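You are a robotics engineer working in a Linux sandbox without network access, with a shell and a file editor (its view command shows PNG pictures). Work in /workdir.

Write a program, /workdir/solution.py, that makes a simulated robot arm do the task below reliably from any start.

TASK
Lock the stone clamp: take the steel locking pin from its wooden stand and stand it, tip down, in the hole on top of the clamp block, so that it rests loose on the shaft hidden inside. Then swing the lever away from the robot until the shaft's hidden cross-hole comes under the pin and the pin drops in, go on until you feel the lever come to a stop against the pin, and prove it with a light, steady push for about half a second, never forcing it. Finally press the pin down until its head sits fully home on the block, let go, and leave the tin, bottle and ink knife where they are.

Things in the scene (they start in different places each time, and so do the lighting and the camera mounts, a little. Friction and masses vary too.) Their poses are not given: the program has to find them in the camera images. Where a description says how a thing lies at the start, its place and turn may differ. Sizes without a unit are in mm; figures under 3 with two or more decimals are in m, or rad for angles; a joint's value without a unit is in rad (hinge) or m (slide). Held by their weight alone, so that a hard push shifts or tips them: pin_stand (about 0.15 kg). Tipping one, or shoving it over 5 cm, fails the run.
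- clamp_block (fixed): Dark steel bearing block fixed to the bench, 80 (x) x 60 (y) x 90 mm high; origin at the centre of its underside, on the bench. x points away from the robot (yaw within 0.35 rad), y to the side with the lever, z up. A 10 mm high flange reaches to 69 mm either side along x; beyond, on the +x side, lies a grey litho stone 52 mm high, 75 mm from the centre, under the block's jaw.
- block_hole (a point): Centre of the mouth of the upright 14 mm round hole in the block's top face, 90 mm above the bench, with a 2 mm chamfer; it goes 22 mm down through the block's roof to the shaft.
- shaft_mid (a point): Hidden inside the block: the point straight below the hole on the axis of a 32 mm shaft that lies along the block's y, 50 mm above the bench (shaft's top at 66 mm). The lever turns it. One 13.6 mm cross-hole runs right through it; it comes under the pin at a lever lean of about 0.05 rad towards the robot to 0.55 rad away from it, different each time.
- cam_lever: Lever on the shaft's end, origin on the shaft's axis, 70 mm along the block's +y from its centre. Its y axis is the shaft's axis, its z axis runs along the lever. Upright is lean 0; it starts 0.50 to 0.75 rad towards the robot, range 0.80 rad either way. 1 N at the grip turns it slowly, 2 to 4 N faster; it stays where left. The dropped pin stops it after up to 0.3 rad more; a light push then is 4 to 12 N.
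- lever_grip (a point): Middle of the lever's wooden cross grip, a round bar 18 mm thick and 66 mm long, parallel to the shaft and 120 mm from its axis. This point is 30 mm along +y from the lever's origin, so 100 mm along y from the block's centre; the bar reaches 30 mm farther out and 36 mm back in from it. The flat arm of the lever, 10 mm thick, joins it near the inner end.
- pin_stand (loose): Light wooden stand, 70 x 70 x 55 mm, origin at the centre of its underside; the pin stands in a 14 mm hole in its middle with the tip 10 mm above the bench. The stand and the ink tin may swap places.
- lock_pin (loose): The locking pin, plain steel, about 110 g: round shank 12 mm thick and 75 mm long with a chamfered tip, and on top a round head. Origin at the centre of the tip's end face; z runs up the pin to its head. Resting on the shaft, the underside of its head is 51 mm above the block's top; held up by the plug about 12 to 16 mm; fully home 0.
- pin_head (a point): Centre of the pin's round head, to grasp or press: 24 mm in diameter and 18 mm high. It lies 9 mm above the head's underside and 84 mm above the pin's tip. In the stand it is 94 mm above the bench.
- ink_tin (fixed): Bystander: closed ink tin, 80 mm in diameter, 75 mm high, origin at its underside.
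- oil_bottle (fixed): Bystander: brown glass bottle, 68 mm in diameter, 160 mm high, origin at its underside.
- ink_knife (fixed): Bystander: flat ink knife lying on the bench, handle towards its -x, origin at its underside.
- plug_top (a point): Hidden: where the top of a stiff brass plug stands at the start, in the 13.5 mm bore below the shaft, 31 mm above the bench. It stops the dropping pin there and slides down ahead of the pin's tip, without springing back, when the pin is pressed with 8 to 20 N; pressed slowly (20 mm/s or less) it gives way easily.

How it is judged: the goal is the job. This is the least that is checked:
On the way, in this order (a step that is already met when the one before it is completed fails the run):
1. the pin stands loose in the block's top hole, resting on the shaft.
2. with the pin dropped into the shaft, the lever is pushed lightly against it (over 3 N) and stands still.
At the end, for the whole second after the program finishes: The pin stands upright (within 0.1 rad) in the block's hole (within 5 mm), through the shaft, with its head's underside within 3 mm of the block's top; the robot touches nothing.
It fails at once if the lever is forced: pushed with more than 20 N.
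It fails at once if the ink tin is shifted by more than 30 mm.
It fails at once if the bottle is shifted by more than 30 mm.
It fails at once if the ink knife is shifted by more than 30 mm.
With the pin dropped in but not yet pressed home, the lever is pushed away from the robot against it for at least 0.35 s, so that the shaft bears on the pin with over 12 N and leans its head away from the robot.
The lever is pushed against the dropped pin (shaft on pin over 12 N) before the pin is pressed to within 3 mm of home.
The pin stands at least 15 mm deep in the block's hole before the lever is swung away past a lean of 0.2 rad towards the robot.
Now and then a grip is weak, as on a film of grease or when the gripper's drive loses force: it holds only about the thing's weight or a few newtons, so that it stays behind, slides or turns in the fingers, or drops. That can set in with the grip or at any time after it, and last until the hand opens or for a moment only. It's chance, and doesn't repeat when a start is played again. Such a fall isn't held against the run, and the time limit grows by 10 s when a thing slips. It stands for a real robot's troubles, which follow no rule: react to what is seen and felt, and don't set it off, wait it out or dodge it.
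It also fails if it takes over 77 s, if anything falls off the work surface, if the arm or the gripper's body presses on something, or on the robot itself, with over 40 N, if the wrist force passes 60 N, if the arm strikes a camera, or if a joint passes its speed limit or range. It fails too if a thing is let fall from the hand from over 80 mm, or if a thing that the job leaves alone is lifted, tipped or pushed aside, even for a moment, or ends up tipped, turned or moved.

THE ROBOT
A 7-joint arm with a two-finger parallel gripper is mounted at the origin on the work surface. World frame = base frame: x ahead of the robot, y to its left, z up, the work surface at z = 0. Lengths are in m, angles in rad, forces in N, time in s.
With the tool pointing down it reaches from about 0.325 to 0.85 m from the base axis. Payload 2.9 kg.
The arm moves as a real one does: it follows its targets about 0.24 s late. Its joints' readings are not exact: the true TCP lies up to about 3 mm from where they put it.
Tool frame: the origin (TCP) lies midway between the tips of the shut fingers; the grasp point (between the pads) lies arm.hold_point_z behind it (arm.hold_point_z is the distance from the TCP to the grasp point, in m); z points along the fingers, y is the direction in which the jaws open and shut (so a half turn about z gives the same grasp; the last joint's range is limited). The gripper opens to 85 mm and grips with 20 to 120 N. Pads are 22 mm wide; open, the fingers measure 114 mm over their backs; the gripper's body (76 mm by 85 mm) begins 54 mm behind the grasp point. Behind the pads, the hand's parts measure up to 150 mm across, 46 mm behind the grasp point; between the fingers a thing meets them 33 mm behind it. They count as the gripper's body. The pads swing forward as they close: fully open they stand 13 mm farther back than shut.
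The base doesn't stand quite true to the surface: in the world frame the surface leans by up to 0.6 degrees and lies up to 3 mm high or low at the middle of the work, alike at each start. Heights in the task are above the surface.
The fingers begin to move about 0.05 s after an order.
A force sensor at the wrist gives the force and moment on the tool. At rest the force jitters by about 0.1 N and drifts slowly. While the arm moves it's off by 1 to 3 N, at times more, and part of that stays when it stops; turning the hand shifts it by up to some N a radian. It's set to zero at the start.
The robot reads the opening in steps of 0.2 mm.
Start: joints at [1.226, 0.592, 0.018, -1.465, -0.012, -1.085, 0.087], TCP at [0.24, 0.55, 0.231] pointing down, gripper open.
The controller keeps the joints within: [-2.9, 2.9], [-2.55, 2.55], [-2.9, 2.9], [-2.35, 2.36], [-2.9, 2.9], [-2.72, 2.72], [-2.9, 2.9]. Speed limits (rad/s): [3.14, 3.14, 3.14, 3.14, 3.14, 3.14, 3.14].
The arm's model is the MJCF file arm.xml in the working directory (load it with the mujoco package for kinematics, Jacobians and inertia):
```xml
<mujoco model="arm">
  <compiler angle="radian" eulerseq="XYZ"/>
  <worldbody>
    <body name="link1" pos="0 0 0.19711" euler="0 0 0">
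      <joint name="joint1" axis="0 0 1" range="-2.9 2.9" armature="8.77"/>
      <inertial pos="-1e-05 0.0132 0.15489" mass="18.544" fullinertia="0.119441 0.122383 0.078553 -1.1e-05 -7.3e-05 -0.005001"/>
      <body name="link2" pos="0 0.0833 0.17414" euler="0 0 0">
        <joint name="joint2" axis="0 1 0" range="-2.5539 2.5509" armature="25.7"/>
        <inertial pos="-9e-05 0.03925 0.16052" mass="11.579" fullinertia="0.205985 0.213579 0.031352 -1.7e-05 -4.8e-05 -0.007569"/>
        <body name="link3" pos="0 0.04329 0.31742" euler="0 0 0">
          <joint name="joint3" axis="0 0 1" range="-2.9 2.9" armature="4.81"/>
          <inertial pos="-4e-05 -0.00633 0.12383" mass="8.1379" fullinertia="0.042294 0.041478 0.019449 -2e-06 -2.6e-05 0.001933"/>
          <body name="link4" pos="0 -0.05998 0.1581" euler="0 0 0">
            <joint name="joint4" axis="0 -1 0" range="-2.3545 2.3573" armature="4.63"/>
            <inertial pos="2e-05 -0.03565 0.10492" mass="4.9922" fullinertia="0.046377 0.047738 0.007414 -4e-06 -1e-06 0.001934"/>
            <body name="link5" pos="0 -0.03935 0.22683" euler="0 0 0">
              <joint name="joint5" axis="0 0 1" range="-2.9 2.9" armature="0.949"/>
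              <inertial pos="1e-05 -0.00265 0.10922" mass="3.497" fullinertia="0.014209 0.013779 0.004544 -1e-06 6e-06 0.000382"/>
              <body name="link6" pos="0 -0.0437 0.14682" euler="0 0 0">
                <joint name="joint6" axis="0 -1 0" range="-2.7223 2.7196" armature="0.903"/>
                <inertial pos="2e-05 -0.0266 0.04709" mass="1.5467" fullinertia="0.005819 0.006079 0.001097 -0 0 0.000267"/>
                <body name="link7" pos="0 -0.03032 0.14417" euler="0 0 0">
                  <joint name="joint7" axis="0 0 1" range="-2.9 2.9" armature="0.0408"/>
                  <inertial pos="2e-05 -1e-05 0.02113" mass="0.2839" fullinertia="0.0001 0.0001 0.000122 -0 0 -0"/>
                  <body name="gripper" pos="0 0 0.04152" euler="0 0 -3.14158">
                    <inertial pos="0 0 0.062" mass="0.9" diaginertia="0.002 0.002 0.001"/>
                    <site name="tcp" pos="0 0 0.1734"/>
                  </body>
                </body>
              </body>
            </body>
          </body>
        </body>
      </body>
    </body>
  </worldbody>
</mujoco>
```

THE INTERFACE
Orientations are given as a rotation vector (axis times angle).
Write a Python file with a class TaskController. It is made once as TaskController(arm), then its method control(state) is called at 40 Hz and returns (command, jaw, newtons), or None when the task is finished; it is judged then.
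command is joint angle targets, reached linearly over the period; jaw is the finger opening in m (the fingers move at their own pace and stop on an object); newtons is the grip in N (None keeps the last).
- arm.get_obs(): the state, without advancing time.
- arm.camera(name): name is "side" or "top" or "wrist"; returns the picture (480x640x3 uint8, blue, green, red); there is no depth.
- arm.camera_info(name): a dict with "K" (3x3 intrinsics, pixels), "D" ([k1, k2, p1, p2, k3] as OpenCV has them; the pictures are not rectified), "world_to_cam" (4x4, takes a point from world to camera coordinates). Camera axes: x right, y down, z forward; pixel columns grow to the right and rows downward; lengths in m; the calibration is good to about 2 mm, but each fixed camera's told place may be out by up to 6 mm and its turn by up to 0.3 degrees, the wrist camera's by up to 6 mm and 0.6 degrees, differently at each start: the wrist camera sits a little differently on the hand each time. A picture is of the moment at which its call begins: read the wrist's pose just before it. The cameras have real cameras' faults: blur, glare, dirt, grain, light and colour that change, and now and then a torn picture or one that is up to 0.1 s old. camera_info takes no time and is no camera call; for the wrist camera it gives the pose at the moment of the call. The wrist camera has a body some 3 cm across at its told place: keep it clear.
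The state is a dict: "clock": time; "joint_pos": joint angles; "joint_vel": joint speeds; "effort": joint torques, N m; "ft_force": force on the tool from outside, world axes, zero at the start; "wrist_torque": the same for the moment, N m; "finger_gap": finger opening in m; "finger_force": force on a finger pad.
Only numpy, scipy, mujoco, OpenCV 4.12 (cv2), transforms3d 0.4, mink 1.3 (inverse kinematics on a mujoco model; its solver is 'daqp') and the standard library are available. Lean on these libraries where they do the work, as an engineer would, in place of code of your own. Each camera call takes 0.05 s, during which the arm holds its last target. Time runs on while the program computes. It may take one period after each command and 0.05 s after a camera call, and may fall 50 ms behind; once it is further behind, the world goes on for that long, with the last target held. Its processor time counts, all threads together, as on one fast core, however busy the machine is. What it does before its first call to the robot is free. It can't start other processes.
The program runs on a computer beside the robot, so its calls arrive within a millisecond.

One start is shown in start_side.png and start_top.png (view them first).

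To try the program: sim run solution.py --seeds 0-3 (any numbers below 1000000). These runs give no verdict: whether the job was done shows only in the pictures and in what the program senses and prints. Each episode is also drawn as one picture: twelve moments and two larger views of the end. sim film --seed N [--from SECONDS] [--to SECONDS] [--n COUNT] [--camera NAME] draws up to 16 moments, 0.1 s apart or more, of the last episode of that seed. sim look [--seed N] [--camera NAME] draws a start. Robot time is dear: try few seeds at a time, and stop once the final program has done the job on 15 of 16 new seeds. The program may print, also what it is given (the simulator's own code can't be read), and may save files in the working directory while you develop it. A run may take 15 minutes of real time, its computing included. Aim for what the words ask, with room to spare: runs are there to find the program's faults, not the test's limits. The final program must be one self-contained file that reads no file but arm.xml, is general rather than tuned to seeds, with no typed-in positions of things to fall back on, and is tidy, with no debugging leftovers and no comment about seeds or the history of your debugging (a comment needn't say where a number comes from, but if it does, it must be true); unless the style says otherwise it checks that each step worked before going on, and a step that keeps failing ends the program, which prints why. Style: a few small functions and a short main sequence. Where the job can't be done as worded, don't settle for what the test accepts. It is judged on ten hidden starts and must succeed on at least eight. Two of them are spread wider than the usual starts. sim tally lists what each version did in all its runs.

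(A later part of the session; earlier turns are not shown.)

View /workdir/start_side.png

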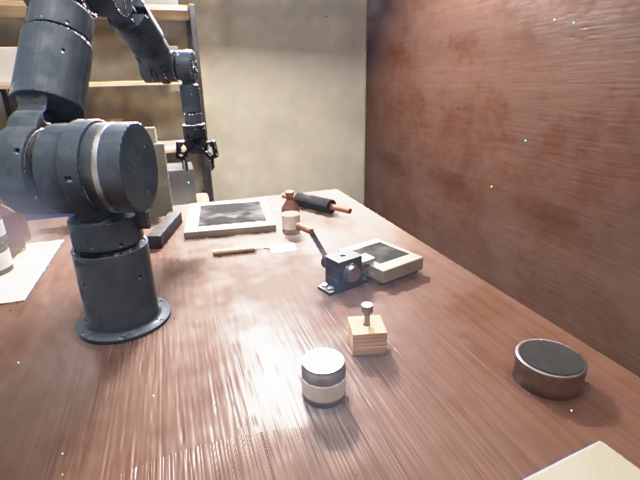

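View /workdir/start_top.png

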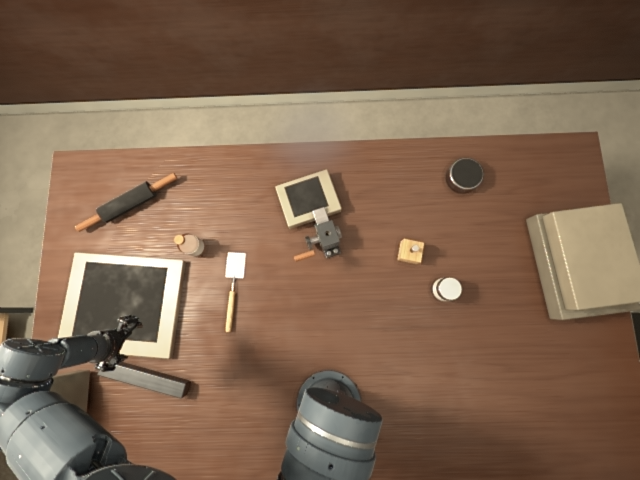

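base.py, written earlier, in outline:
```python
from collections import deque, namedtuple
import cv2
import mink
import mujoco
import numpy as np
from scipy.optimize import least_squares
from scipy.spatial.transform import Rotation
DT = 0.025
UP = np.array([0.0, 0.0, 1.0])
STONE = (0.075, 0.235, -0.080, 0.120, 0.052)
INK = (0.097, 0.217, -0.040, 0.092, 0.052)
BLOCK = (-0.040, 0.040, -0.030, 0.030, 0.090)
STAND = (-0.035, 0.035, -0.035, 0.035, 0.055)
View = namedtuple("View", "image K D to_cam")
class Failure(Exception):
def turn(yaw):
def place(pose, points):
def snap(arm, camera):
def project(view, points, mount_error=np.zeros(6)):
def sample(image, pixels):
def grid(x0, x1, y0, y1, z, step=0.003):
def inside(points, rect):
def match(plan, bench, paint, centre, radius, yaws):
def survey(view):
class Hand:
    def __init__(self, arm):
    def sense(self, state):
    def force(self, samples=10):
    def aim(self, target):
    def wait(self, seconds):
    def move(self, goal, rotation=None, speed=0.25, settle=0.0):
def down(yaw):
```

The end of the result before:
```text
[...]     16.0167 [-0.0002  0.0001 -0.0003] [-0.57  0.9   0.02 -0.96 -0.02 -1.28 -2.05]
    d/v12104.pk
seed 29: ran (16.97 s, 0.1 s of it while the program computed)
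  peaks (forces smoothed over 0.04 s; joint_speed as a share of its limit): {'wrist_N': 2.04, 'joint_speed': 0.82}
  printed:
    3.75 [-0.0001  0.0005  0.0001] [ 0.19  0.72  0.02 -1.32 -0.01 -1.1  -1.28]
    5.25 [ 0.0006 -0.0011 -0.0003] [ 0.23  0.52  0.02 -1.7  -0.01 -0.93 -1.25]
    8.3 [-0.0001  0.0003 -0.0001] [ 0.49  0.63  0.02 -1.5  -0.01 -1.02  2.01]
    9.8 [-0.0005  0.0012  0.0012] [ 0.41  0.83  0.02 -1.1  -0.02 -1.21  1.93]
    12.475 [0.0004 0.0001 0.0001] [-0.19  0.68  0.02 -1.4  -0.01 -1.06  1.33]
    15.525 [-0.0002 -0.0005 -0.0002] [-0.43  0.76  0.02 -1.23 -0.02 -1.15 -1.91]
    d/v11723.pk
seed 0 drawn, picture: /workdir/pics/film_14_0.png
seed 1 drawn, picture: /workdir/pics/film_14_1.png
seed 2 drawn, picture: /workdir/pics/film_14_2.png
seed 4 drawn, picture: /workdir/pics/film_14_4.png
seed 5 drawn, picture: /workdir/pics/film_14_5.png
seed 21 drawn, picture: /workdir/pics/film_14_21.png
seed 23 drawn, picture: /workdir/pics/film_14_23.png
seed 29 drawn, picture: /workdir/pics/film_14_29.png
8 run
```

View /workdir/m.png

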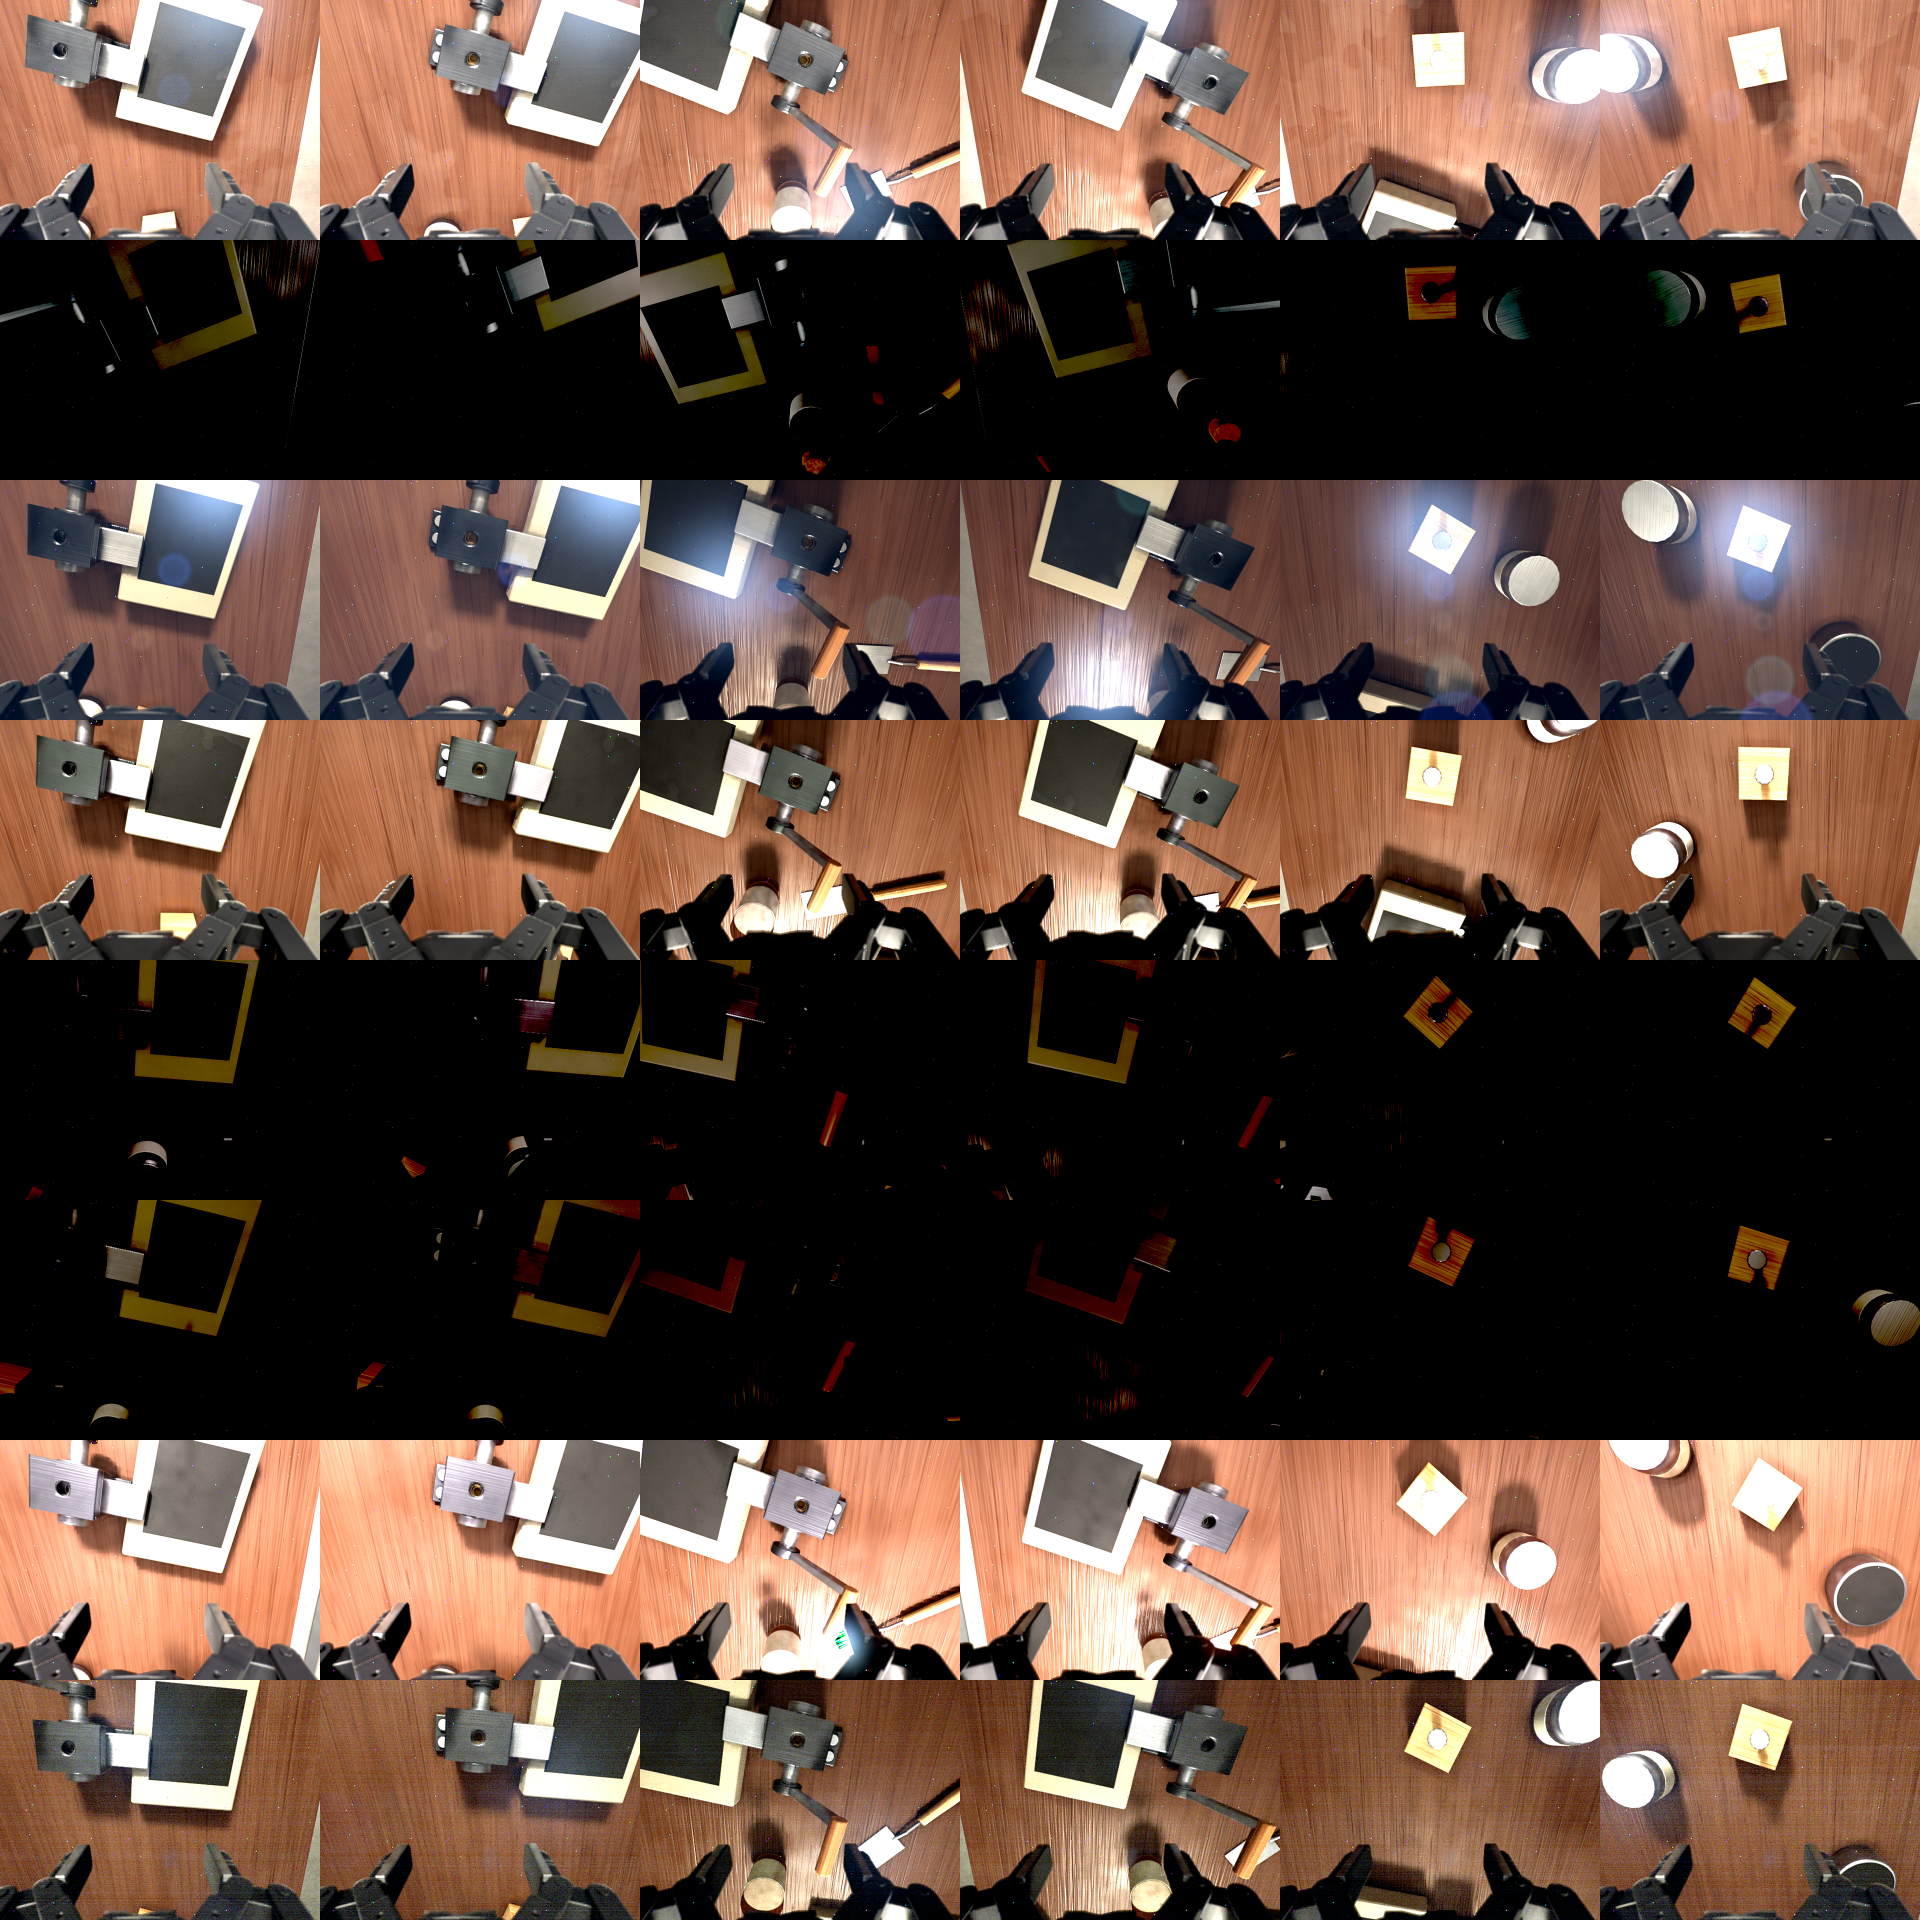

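```bash
cd /workdir; cat > fit.py <<'E'
from base import *
import base
def outline(rect, count, darker):
    """Points along a rectangle's sides, and normals to the darker side (+1 outside, -1 inside)."""
    x0, x1, y0, y1, z = rect
    corners = np.array([[x0, y0, z], [x1, y0, z], [x1, y1, z], [x0, y1, z]])
    sides = np.roll(corners, -1, axis=0) - corners
    normals = darker * np.cross(sides, UP) / np.linalg.norm(sides, axis=1, keepdims=True)
    return np.vstack([np.c_[corners + u * sides, normals] for u in np.linspace(0.1, 0.9, count)])


def find_edges(view, pose, mount_error, edges, reach):
    """Model points whose edge shows within reach, with the edge's pixels and image normals."""
    steps = np.arange(-reach, reach, 0.00025)
    pixels = project(view, place(pose, edges[:, None, :3] + steps[:, None] * edges[:, None, 3:]), mount_error)
    grey = cv2.GaussianBlur(cv2.medianBlur(view.image, 3).mean(axis=2), (0, 0), 1)
    fall = -cv2.Sobel(cv2.GaussianBlur(sample(grey, pixels), (13, 1), 2), -1, 1, 0, ksize=1)
    fall *= np.all((pixels > 5) & (pixels < np.array(grey.shape[::-1]) - 5), axis=2)
    centre = pixels[:, len(steps)//2]
    seen = fall.max(axis=1) > 0.2 * np.percentile(fall.max(axis=1), 80)
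    seen &= np.all((centre > 8) & (centre < np.array(grey.shape[::-1]) - 8), axis=1)
    along = project(view, place(pose, edges[:, :3] + 0.001*np.cross(edges[:, 3:], UP)), mount_error) - centre
    across = along[:, ::-1] * [1, -1] / np.linalg.norm(along, axis=1, keepdims=True)
    return edges[seen], pixels[seen, fall.argmax(axis=1)[seen]], across[seen]

def refine(poses, views, free=False):
    models=[np.vstack([outline(STONE,16,1),outline(INK,12,-1)]),outline(STAND,16,1)]
    guess=np.r_[np.ravel(poses),np.zeros(8)]
    spread=np.r_[[.01,.01,.003,.2]*2,[.006]*3,[.004]*3,.0005,.0005]
    x=guess
    def misfit(x):
        return np.concatenate([(x-guess)/spread]+[np.sum((project(v,place(x[4*k:4*k+4],p[:,:3]+x[14+k]*p[:,3:]),x[8:14])-q)*n,axis=1) for k,v,p,q,n in found])
    for reach,tol in (.02,3),(.006,1),(.003,.5):
        found=[(k,v,*find_edges(v,x[4*k:4*k+4],x[8:14],models[k],reach)) for k,v in views]
        r=least_squares(misfit,x,x_scale=spread,loss='cauchy',f_scale=tol,max_nfev=20); x=r.x
    return x,r.fun[16:],found
if __name__=='__main__':
  import pickle,time
  np.set_printoptions(precision=1,suppress=True,linewidth=200)
  rows=[]
  for s in (0,1,2,4,5,21,23,29):
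    b,st,V=pickle.load(open(f'd/w{s}.pk','rb')); V=[View(*v) for v in V[2:]]
    print(s,np.r_[b,st]*1000)
    for use in ([0,1,2,3,4,5],[0,3,4,5]):
        t=time.process_time(); x,r,found=refine([b,st],[(i//4,V[i]) for i in use]); print(' ',x*1000,len(r),(abs(r)<1).mean().round(2),np.median(abs(r)).round(2),round(time.process_time()-t,2))
    P=np.vstack([f[2] for f in found]); key=np.round(np.sum(P[:,:3]*abs(P[:,3:]),1)*1000)+1000*abs(P[:,4])
    print('   ',{int(k):float(np.median(r[key==k]).round(1)) for k in np.unique(key)})
    row=[]
    for i in range(6):
        k=i//4; z=[.09,.103][k]
        im=sample(V[i].image,project(V[i],place(x[4*k:4*k+4],grid(-.03,.03,-.04,.04,z,.00025)),x[8:14])); im=np.uint8((im/255)**(.4 if im.mean()<20 else 1)*255)
        cv2.circle(im,(160,120),[36,48][k],(0,255,0)); 
        if k==0: im[::4,40]=im[::4,280]=(0,255,0)
        row.append(im)
    rows.append(np.hstack(row))
  cv2.imwrite('m.png',np.vstack(rows))
E
python fit.py
```

View /workdir/m.png

```text
0 [ 575.  123.    0. -360.  667. -254.    0.    0.]
  [ 569.   123.7    0.  -339.3  666.2 -253.4   -0.4  130.3   64.5  -22.1    0.3    5.7   21.7    5.6    0.8    0.4] 380 0.73 0.43 0.43
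  [ 566.6  123.2   -1.6 -333.1  666.2 -253.4    0.6  121.9    1.4   -0.9   -0.3    0.     3.9    0.9    0.4    0.4] 270 0.84 0.19 0.22
    {-35: 0.2, 35: 0.2, 75: 0.0, 97: -2.3, 235: 0.1, 920: 1.3, 960: 0.2, 965: -0.1, 1035: -0.1, 1092: -0.1, 1120: -1.5}
1 [ 589.9  202.4    0.   320.   517.  -269.     0.     0. ]
  [ 591.9  199.4   -0.1  318.1  522.  -275.8   -0.8  105.5  -15.8   -4.9   -4.3   -3.4   -2.4    2.    -1.8   -0.1] 377 0.84 0.35 0.44
  [ 591.5  199.7    0.1  317.8  521.9 -275.9   -1.1  105.6  -17.4    7.3    0.2   -7.2   -2.9    1.8   -2.1   -0. ] 250 0.82 0.27 0.25
    {-35: 1.3, 35: 0.1, 75: -2.5, 97: -0.3, 217: 0.3, 235: 0.2, 920: -0.3, 960: -0.1, 965: -0.3, 1035: -0.0, 1092: -2.7, 1120: -0.2}
2 [ 579.8  117.2    0.  -280.   640.  -296.     0.  1120. ]
  [ 569.9  119.5    0.1 -283.3  637.  -295.8   -5.3 1139.8   58.5   -2.     9.6    0.8   20.8    7.2    0.9    0.8] 406 0.72 0.35 0.51
  [ 568.1  121.    -4.6 -292.   637.1 -295.8    0.2 1127.     0.2   13.8    0.4   -2.5    4.6    1.    -0.     0. ] 275 0.83 0.25 0.21
    {-35: -0.1, 35: -0.1, 75: -0.1, 97: -2.9, 235: 0.1, 920: 1.9, 960: 0.3, 965: 0.1, 1035: 0.1, 1092: -0.1, 1120: -1.9}
4 [ 531.8  150.2    0.  -280.   652.  -176.     0.  1440. ]
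  [ 535.8  156.7    0.2 -288.7  659.6 -173.5   -0.4 1484.9   53.7  -11.5   -0.8    1.9   13.4    8.7    1.     0.2] 378 0.74 0.36 0.52
  [ 534.   156.6   -5.8 -284.9  659.5 -173.6   -0.1 1481.1    4.8    1.8    0.5   -1.8    0.4    2.6    0.1   -0.1] 269 0.82 0.18 0.25
    {-35: -0.0, 35: -0.0, 75: -0.3, 97: -2.6, 235: 0.0, 920: 1.6, 960: 0.2, 965: 0.0, 1035: 0.0, 1092: -0.1, 1120: -2.0}
5 [ 510.2   40.8    0.  -160.   322.  -278.     0.   960. ]
  [ 511.9   43.3   -0.2 -145.5  325.2 -277.5   -0.3  921.8    0.4    0.2    8.6    0.9   -4.6    1.1   -2.1   -0.6] 357 0.86 0.3 0.45
  [ 511.7   44.4   -0.2 -154.6  325.1 -277.6   -0.2  914.    -0.5    0.6    0.3    1.6   -4.7    0.6   -2.1   -0.7] 258 0.91 0.22 0.23
    {-35: -0.4, 35: -0.3, 75: -0.0, 97: -5.1, 217: 0.2, 235: 0.1, 920: -0.1, 960: -0.2, 965: 0.2, 1035: 0.3, 1092: -5.3, 1120: 0.0}
21 [ 600.8   36.2    0.  -280.   400.  -191.     0.  1200. ]
  [ 593.7   35.8   -0.2 -287.3  397.6 -194.1    0.1 1212.8   21.1   -5.9   -1.8    2.4    4.     0.7   -0.4   -0.6] 324 0.68 0.35 0.47
  [ 592.3   36.5   -0.3 -289.   397.5 -194.2   -0.3 1209.     2.3   12.7    0.1   -2.9   -2.3    2.7   -1.    -0. ] 234 0.73 0.23 0.24
    {-35: -1.1, 35: -0.2, 75: -0.1, 97: -4.2, 235: -0.0, 920: 1.4, 960: 0.2, 965: 0.2, 1035: 0.1, 1092: -0.2, 1120: -2.6}
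23 [ 576.8  117.2    0.  -280.   610.  -350.     0.   880. ]
  [ 575.4  126.6   -1.  -267.4  619.5 -346.8    1.5  950.    57.2  -13.3   12.     3.2   19.8   -0.2    1.    -0.1] 358 0.76 0.39 0.51
  [ 573.5  127.1    0.  -274.9  619.7 -347.     5.7  930.3    0.8   13.5    0.3   -2.9    2.8   -0.5    0.3   -0. ] 264 0.88 0.19 0.26
    {-35: -0.2, 35: -0.0, 75: -0.2, 97: -2.3, 235: 0.1, 920: 0.9, 960: 0.2, 965: 0.0, 1035: 0.1, 1092: 0.0, 1120: -2.0}
29 [ 546.2  163.8    0.  -160.   607.  -239.     0.  1200. ]
  [ 548.3  166.1   -3.4 -160.8  608.6 -238.6    1.5 1188.    69.4  -13.6   -5.5    3.2   24.4   -0.4    1.    -0.6] 376 0.74 0.38 0.5
  [ 546.6  164.5   -1.2 -153.8  608.6 -238.6    1.3 1189.1    7.2   -0.8   -0.2   -0.8    5.4    0.2    0.1    0.2] 271 0.82 0.21 0.24
    {-35: -0.1, 35: -0.1, 75: -0.1, 97: -2.8, 235: 0.2, 920: 1.4, 960: 0.2, 965: 0.2, 1035: 0.3, 1092: -0.0, 1120: -1.7}
```

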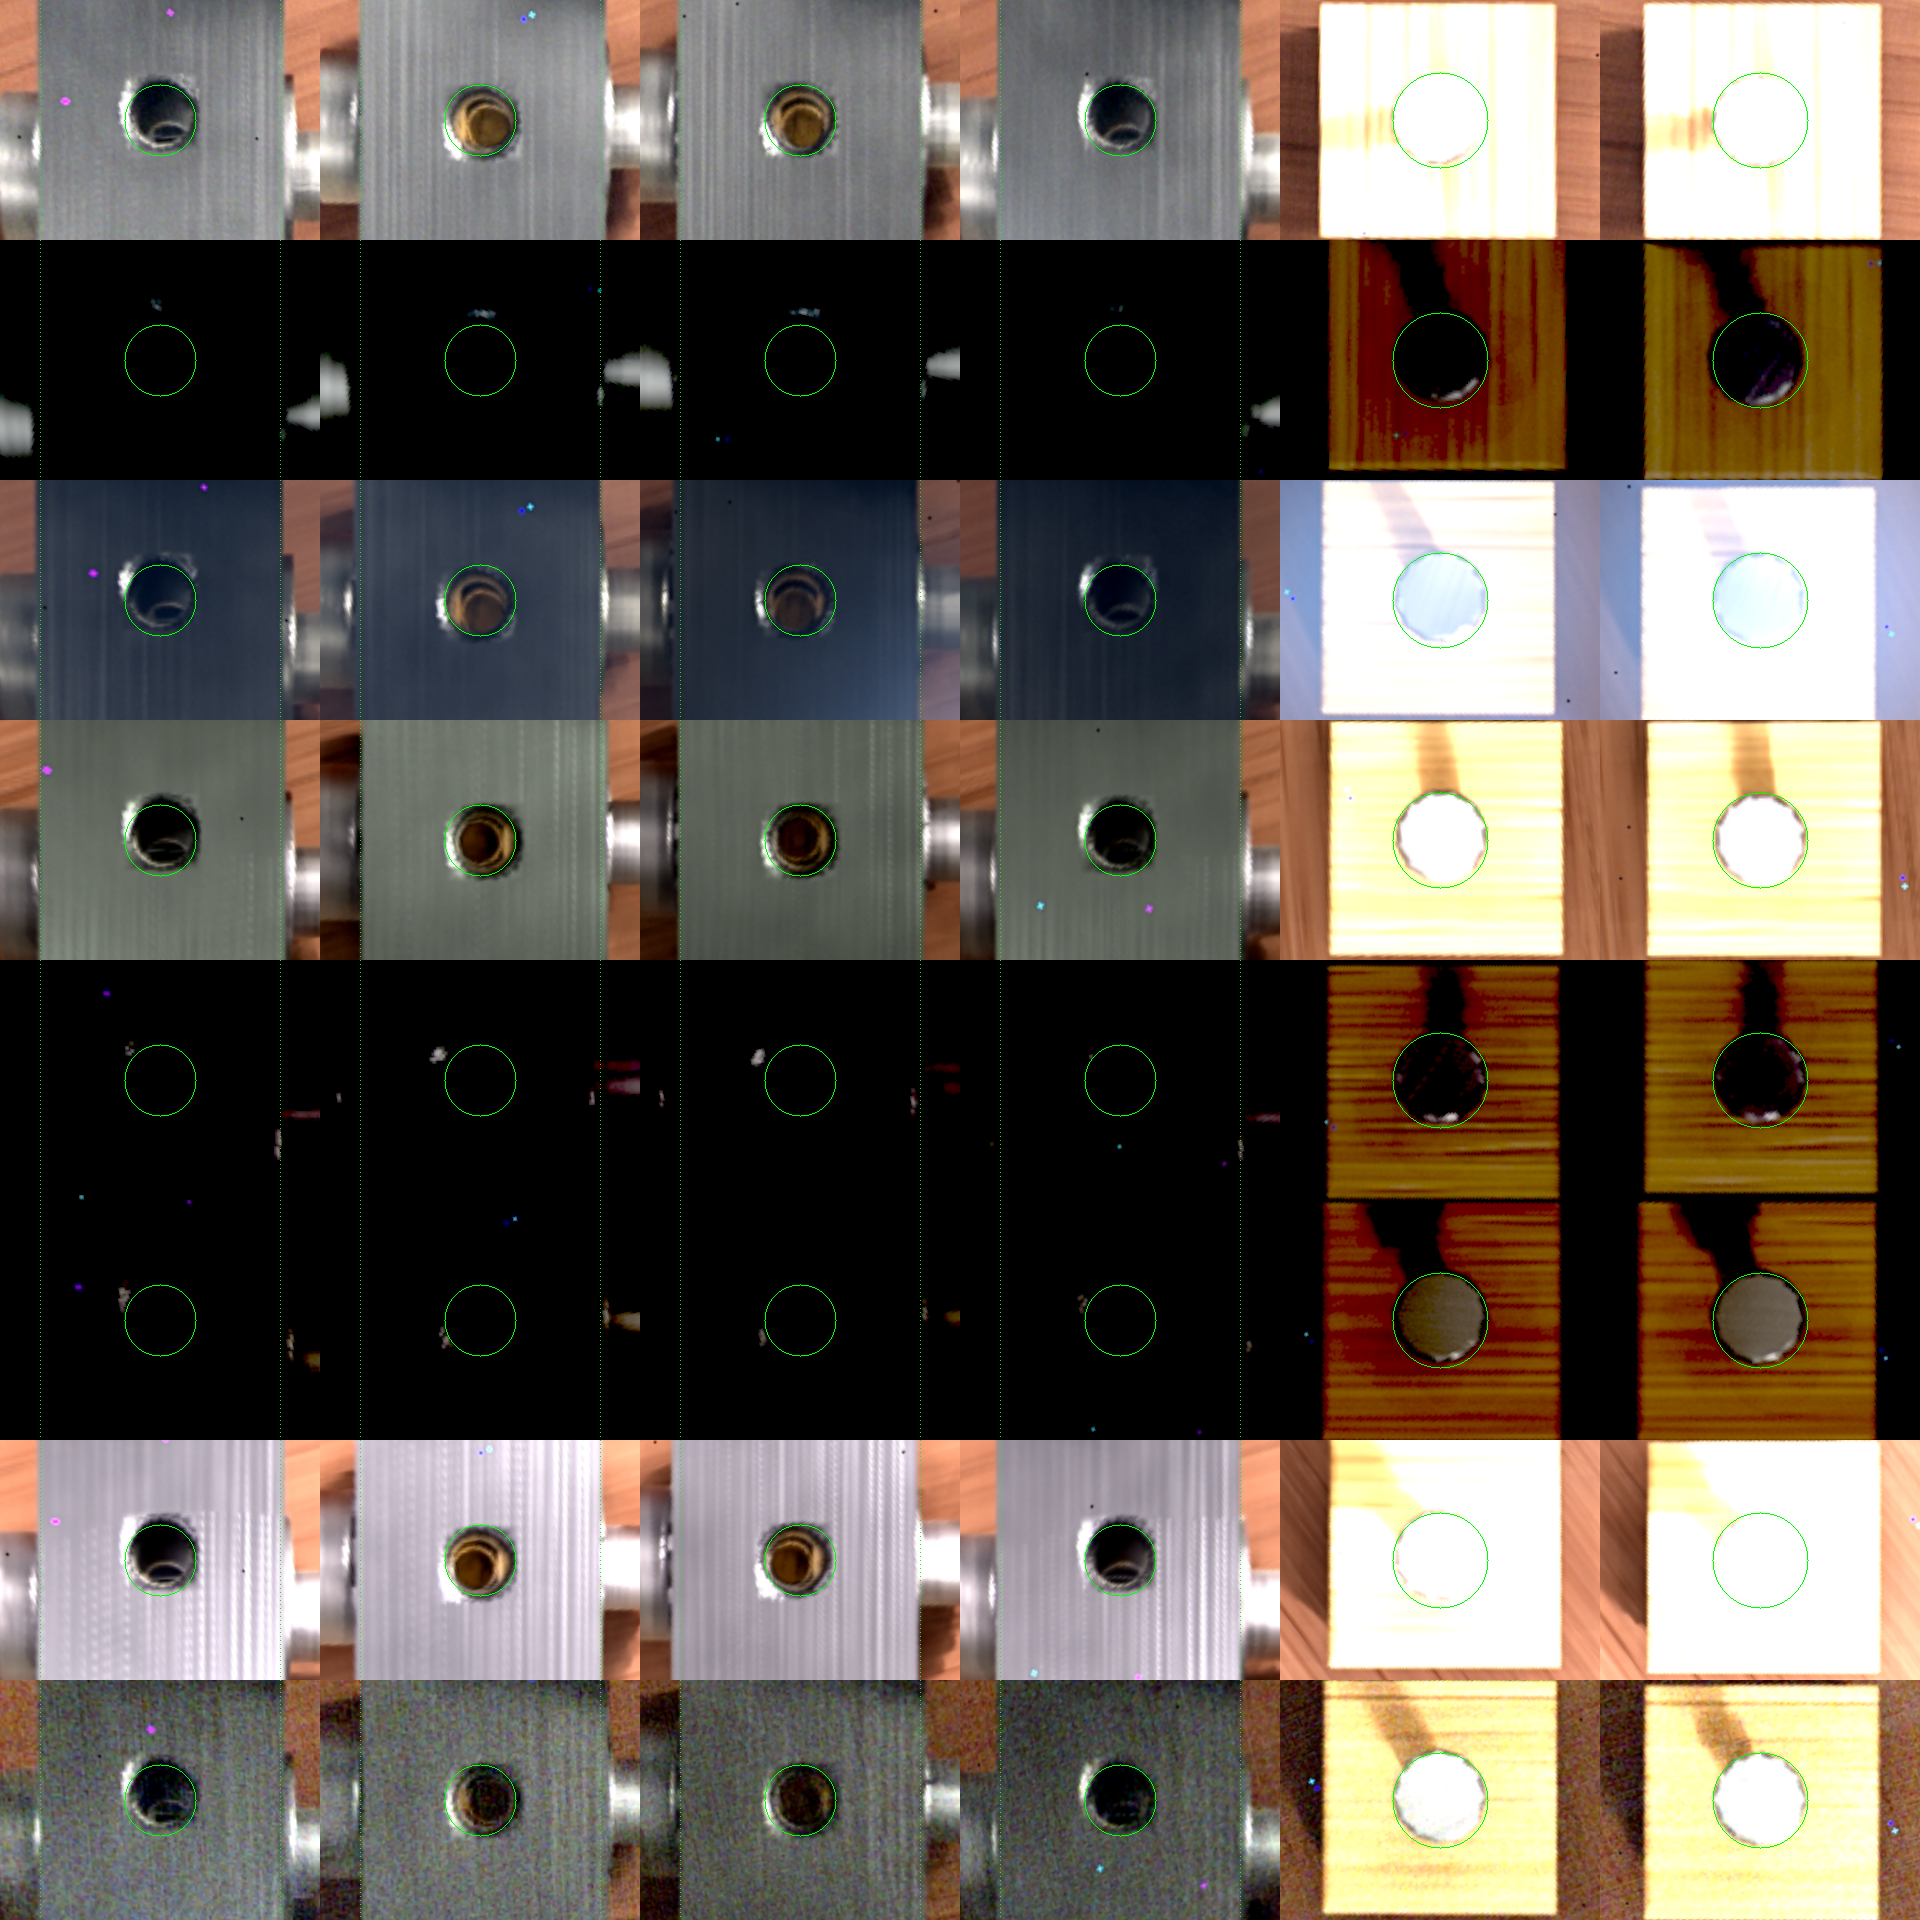

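```bash
cd /workdir; cat > cal.py <<'E'
from fit import *
import pickle
np.set_printoptions(precision=1,suppress=True,linewidth=220)
for s in (0,2,4,23,29,1,5,21):
    b,st,V=pickle.load(open(f'd/w{s}.pk','rb')); V=[View(*v) for v in V[2:]]
    x,_,_=refine([b,st],[(i//4,V[i]) for i in (0,3,4,5)])
    x=np.r_[x[:14],np.zeros(10)]; g=np.r_[b,st,np.zeros(16)]
    spread=np.r_[[.01,.01,.003,.2]*2,[.006]*3,[.004]*3,.0005,.01,.01,[.01]*4,.001,.001,.001]
    so=outline(STONE,16,1)
    def mis(x):
        o=[(x-g)/spread]
        for m,v,p,q,n in found:
            k=m//2; P=p[:,:3]+x[14]*p[:,3:]
            if m==1: P=P+np.c_[x[17]*(p[:,3]>.5)+x[18]*(p[:,3]<-.5),x[19]*(p[:,4]>.5)+x[20]*(p[:,4]<-.5),0*p[:,0]+x[21]]
            if m==0: P=P+p[:,3:]*[x[22],x[23],0]
            W=place(x[4*k:4*k+4],P); W=Rotation.from_rotvec([x[15],x[16],0]).apply(W-x[4*k:4*k+3])+x[4*k:4*k+3]
            r=np.sum((project(v,W,x[8:14])-q)*n,axis=1); o.append(np.sign(r)*np.sqrt(np.log1p((r/.7)**2)))
        return np.concatenate(o)
    for reach in .006,.005:
        found=[(m,V[i],*find_edges(V[i],x[4*(m//2):4*(m//2)+4],x[8:14],e,reach)) for i in range(6) for m,e in ([(0,so if i in(0,3) else so[so[:,3]>-.5]),(1,outline(INK,12,-1))] if i<4 else [(2,outline(STAND,16,1))])]
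        r=least_squares(mis,x,x_scale=spread); x=r.x
    print(s,x[:8]*1e3,x[8:14]*1e3,x[14:17]*1e3,x[17:]*1e3,np.median(abs(r.fun)).round(2))
E
python cal.py
```

```text
0 [ 566.6  124.6   -0.4 -332.9  666.1 -253.     1.2  123.3] [-2.1 -3.6 -0.6  0.8  3.3 -0.5] [0.2 9.  1.9] [ 3.2  3.8 -0.3 -2.1  1.2 -0.3 -0.5] 0.17
2 [ 567.7  121.1   -0.9 -279.1  636.9 -295.4    1.5 1138. ] [ 1.6  6.1  9.3 -1.1  5.2  0.6] [-0.2  8.5  3.1] [ 3.6  3.5 -0.2 -2.7  1.1 -0.7 -1.2] 0.22
4 [ 533.7  158.4   -2.  -286.2  659.3 -173.1    0.9 1480.8] [ 2.2  1.9 -1.  -1.6 -0.2  1.9] [-0.2  9.7  4.5] [ 3.6  3.6 -0.2 -2.7  0.9 -0.5 -0.8] 0.19
23 [ 573.1  127.4   -0.3 -264.6  619.5 -346.3    2.5  939. ] [-2.5  8.8  8.8 -2.4  2.8 -3.5] [ 0.  11.3  1.8] [ 3.4  3.6 -0.2 -2.2  1.1 -0.2 -0.1] 0.19
29 [ 546.2  166.6   -0.  -158.3  608.5 -238.     1.8 1182.4] [ 3.   3.3 -4.6 -1.6  4.8 -2.1] [-0.1 12.8  2.9] [ 3.5  3.6 -0.2 -2.2  1.1 -0.5 -0.7] 0.15
1 [ 589.4  198.9    0.8  320.   521.5 -275.1    1.   106.9] [-3.5 -1.  -0.7 -4.6  2.8 -2.9] [-1.1  9.8  8.7] [ 1.8  1.1  1.  -2.6  0.8 -1.9 -2.5] 0.29
5 [ 511.4   43.2   -0.8 -144.5  325.  -277.2    0.4  921.4] [ 1.9  1.1  8.6  0.6 -3.9  0.4] [-0.8  7.7  3.2] [ 2.7  2.4 -0.9 -2.9  0.5 -1.5 -1.3] 0.25
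21 [ 592.1   37.6    0.4 -282.6  397.4 -194.1    0.6 1214.2] [ 4.9  5.9  2.3 -1.3 -0.1 -1.6] [-0.6  3.3  3.2] [ 3.9  3.4 -1.1 -2.7  0.9 -1.5 -1.6] 0.25
```

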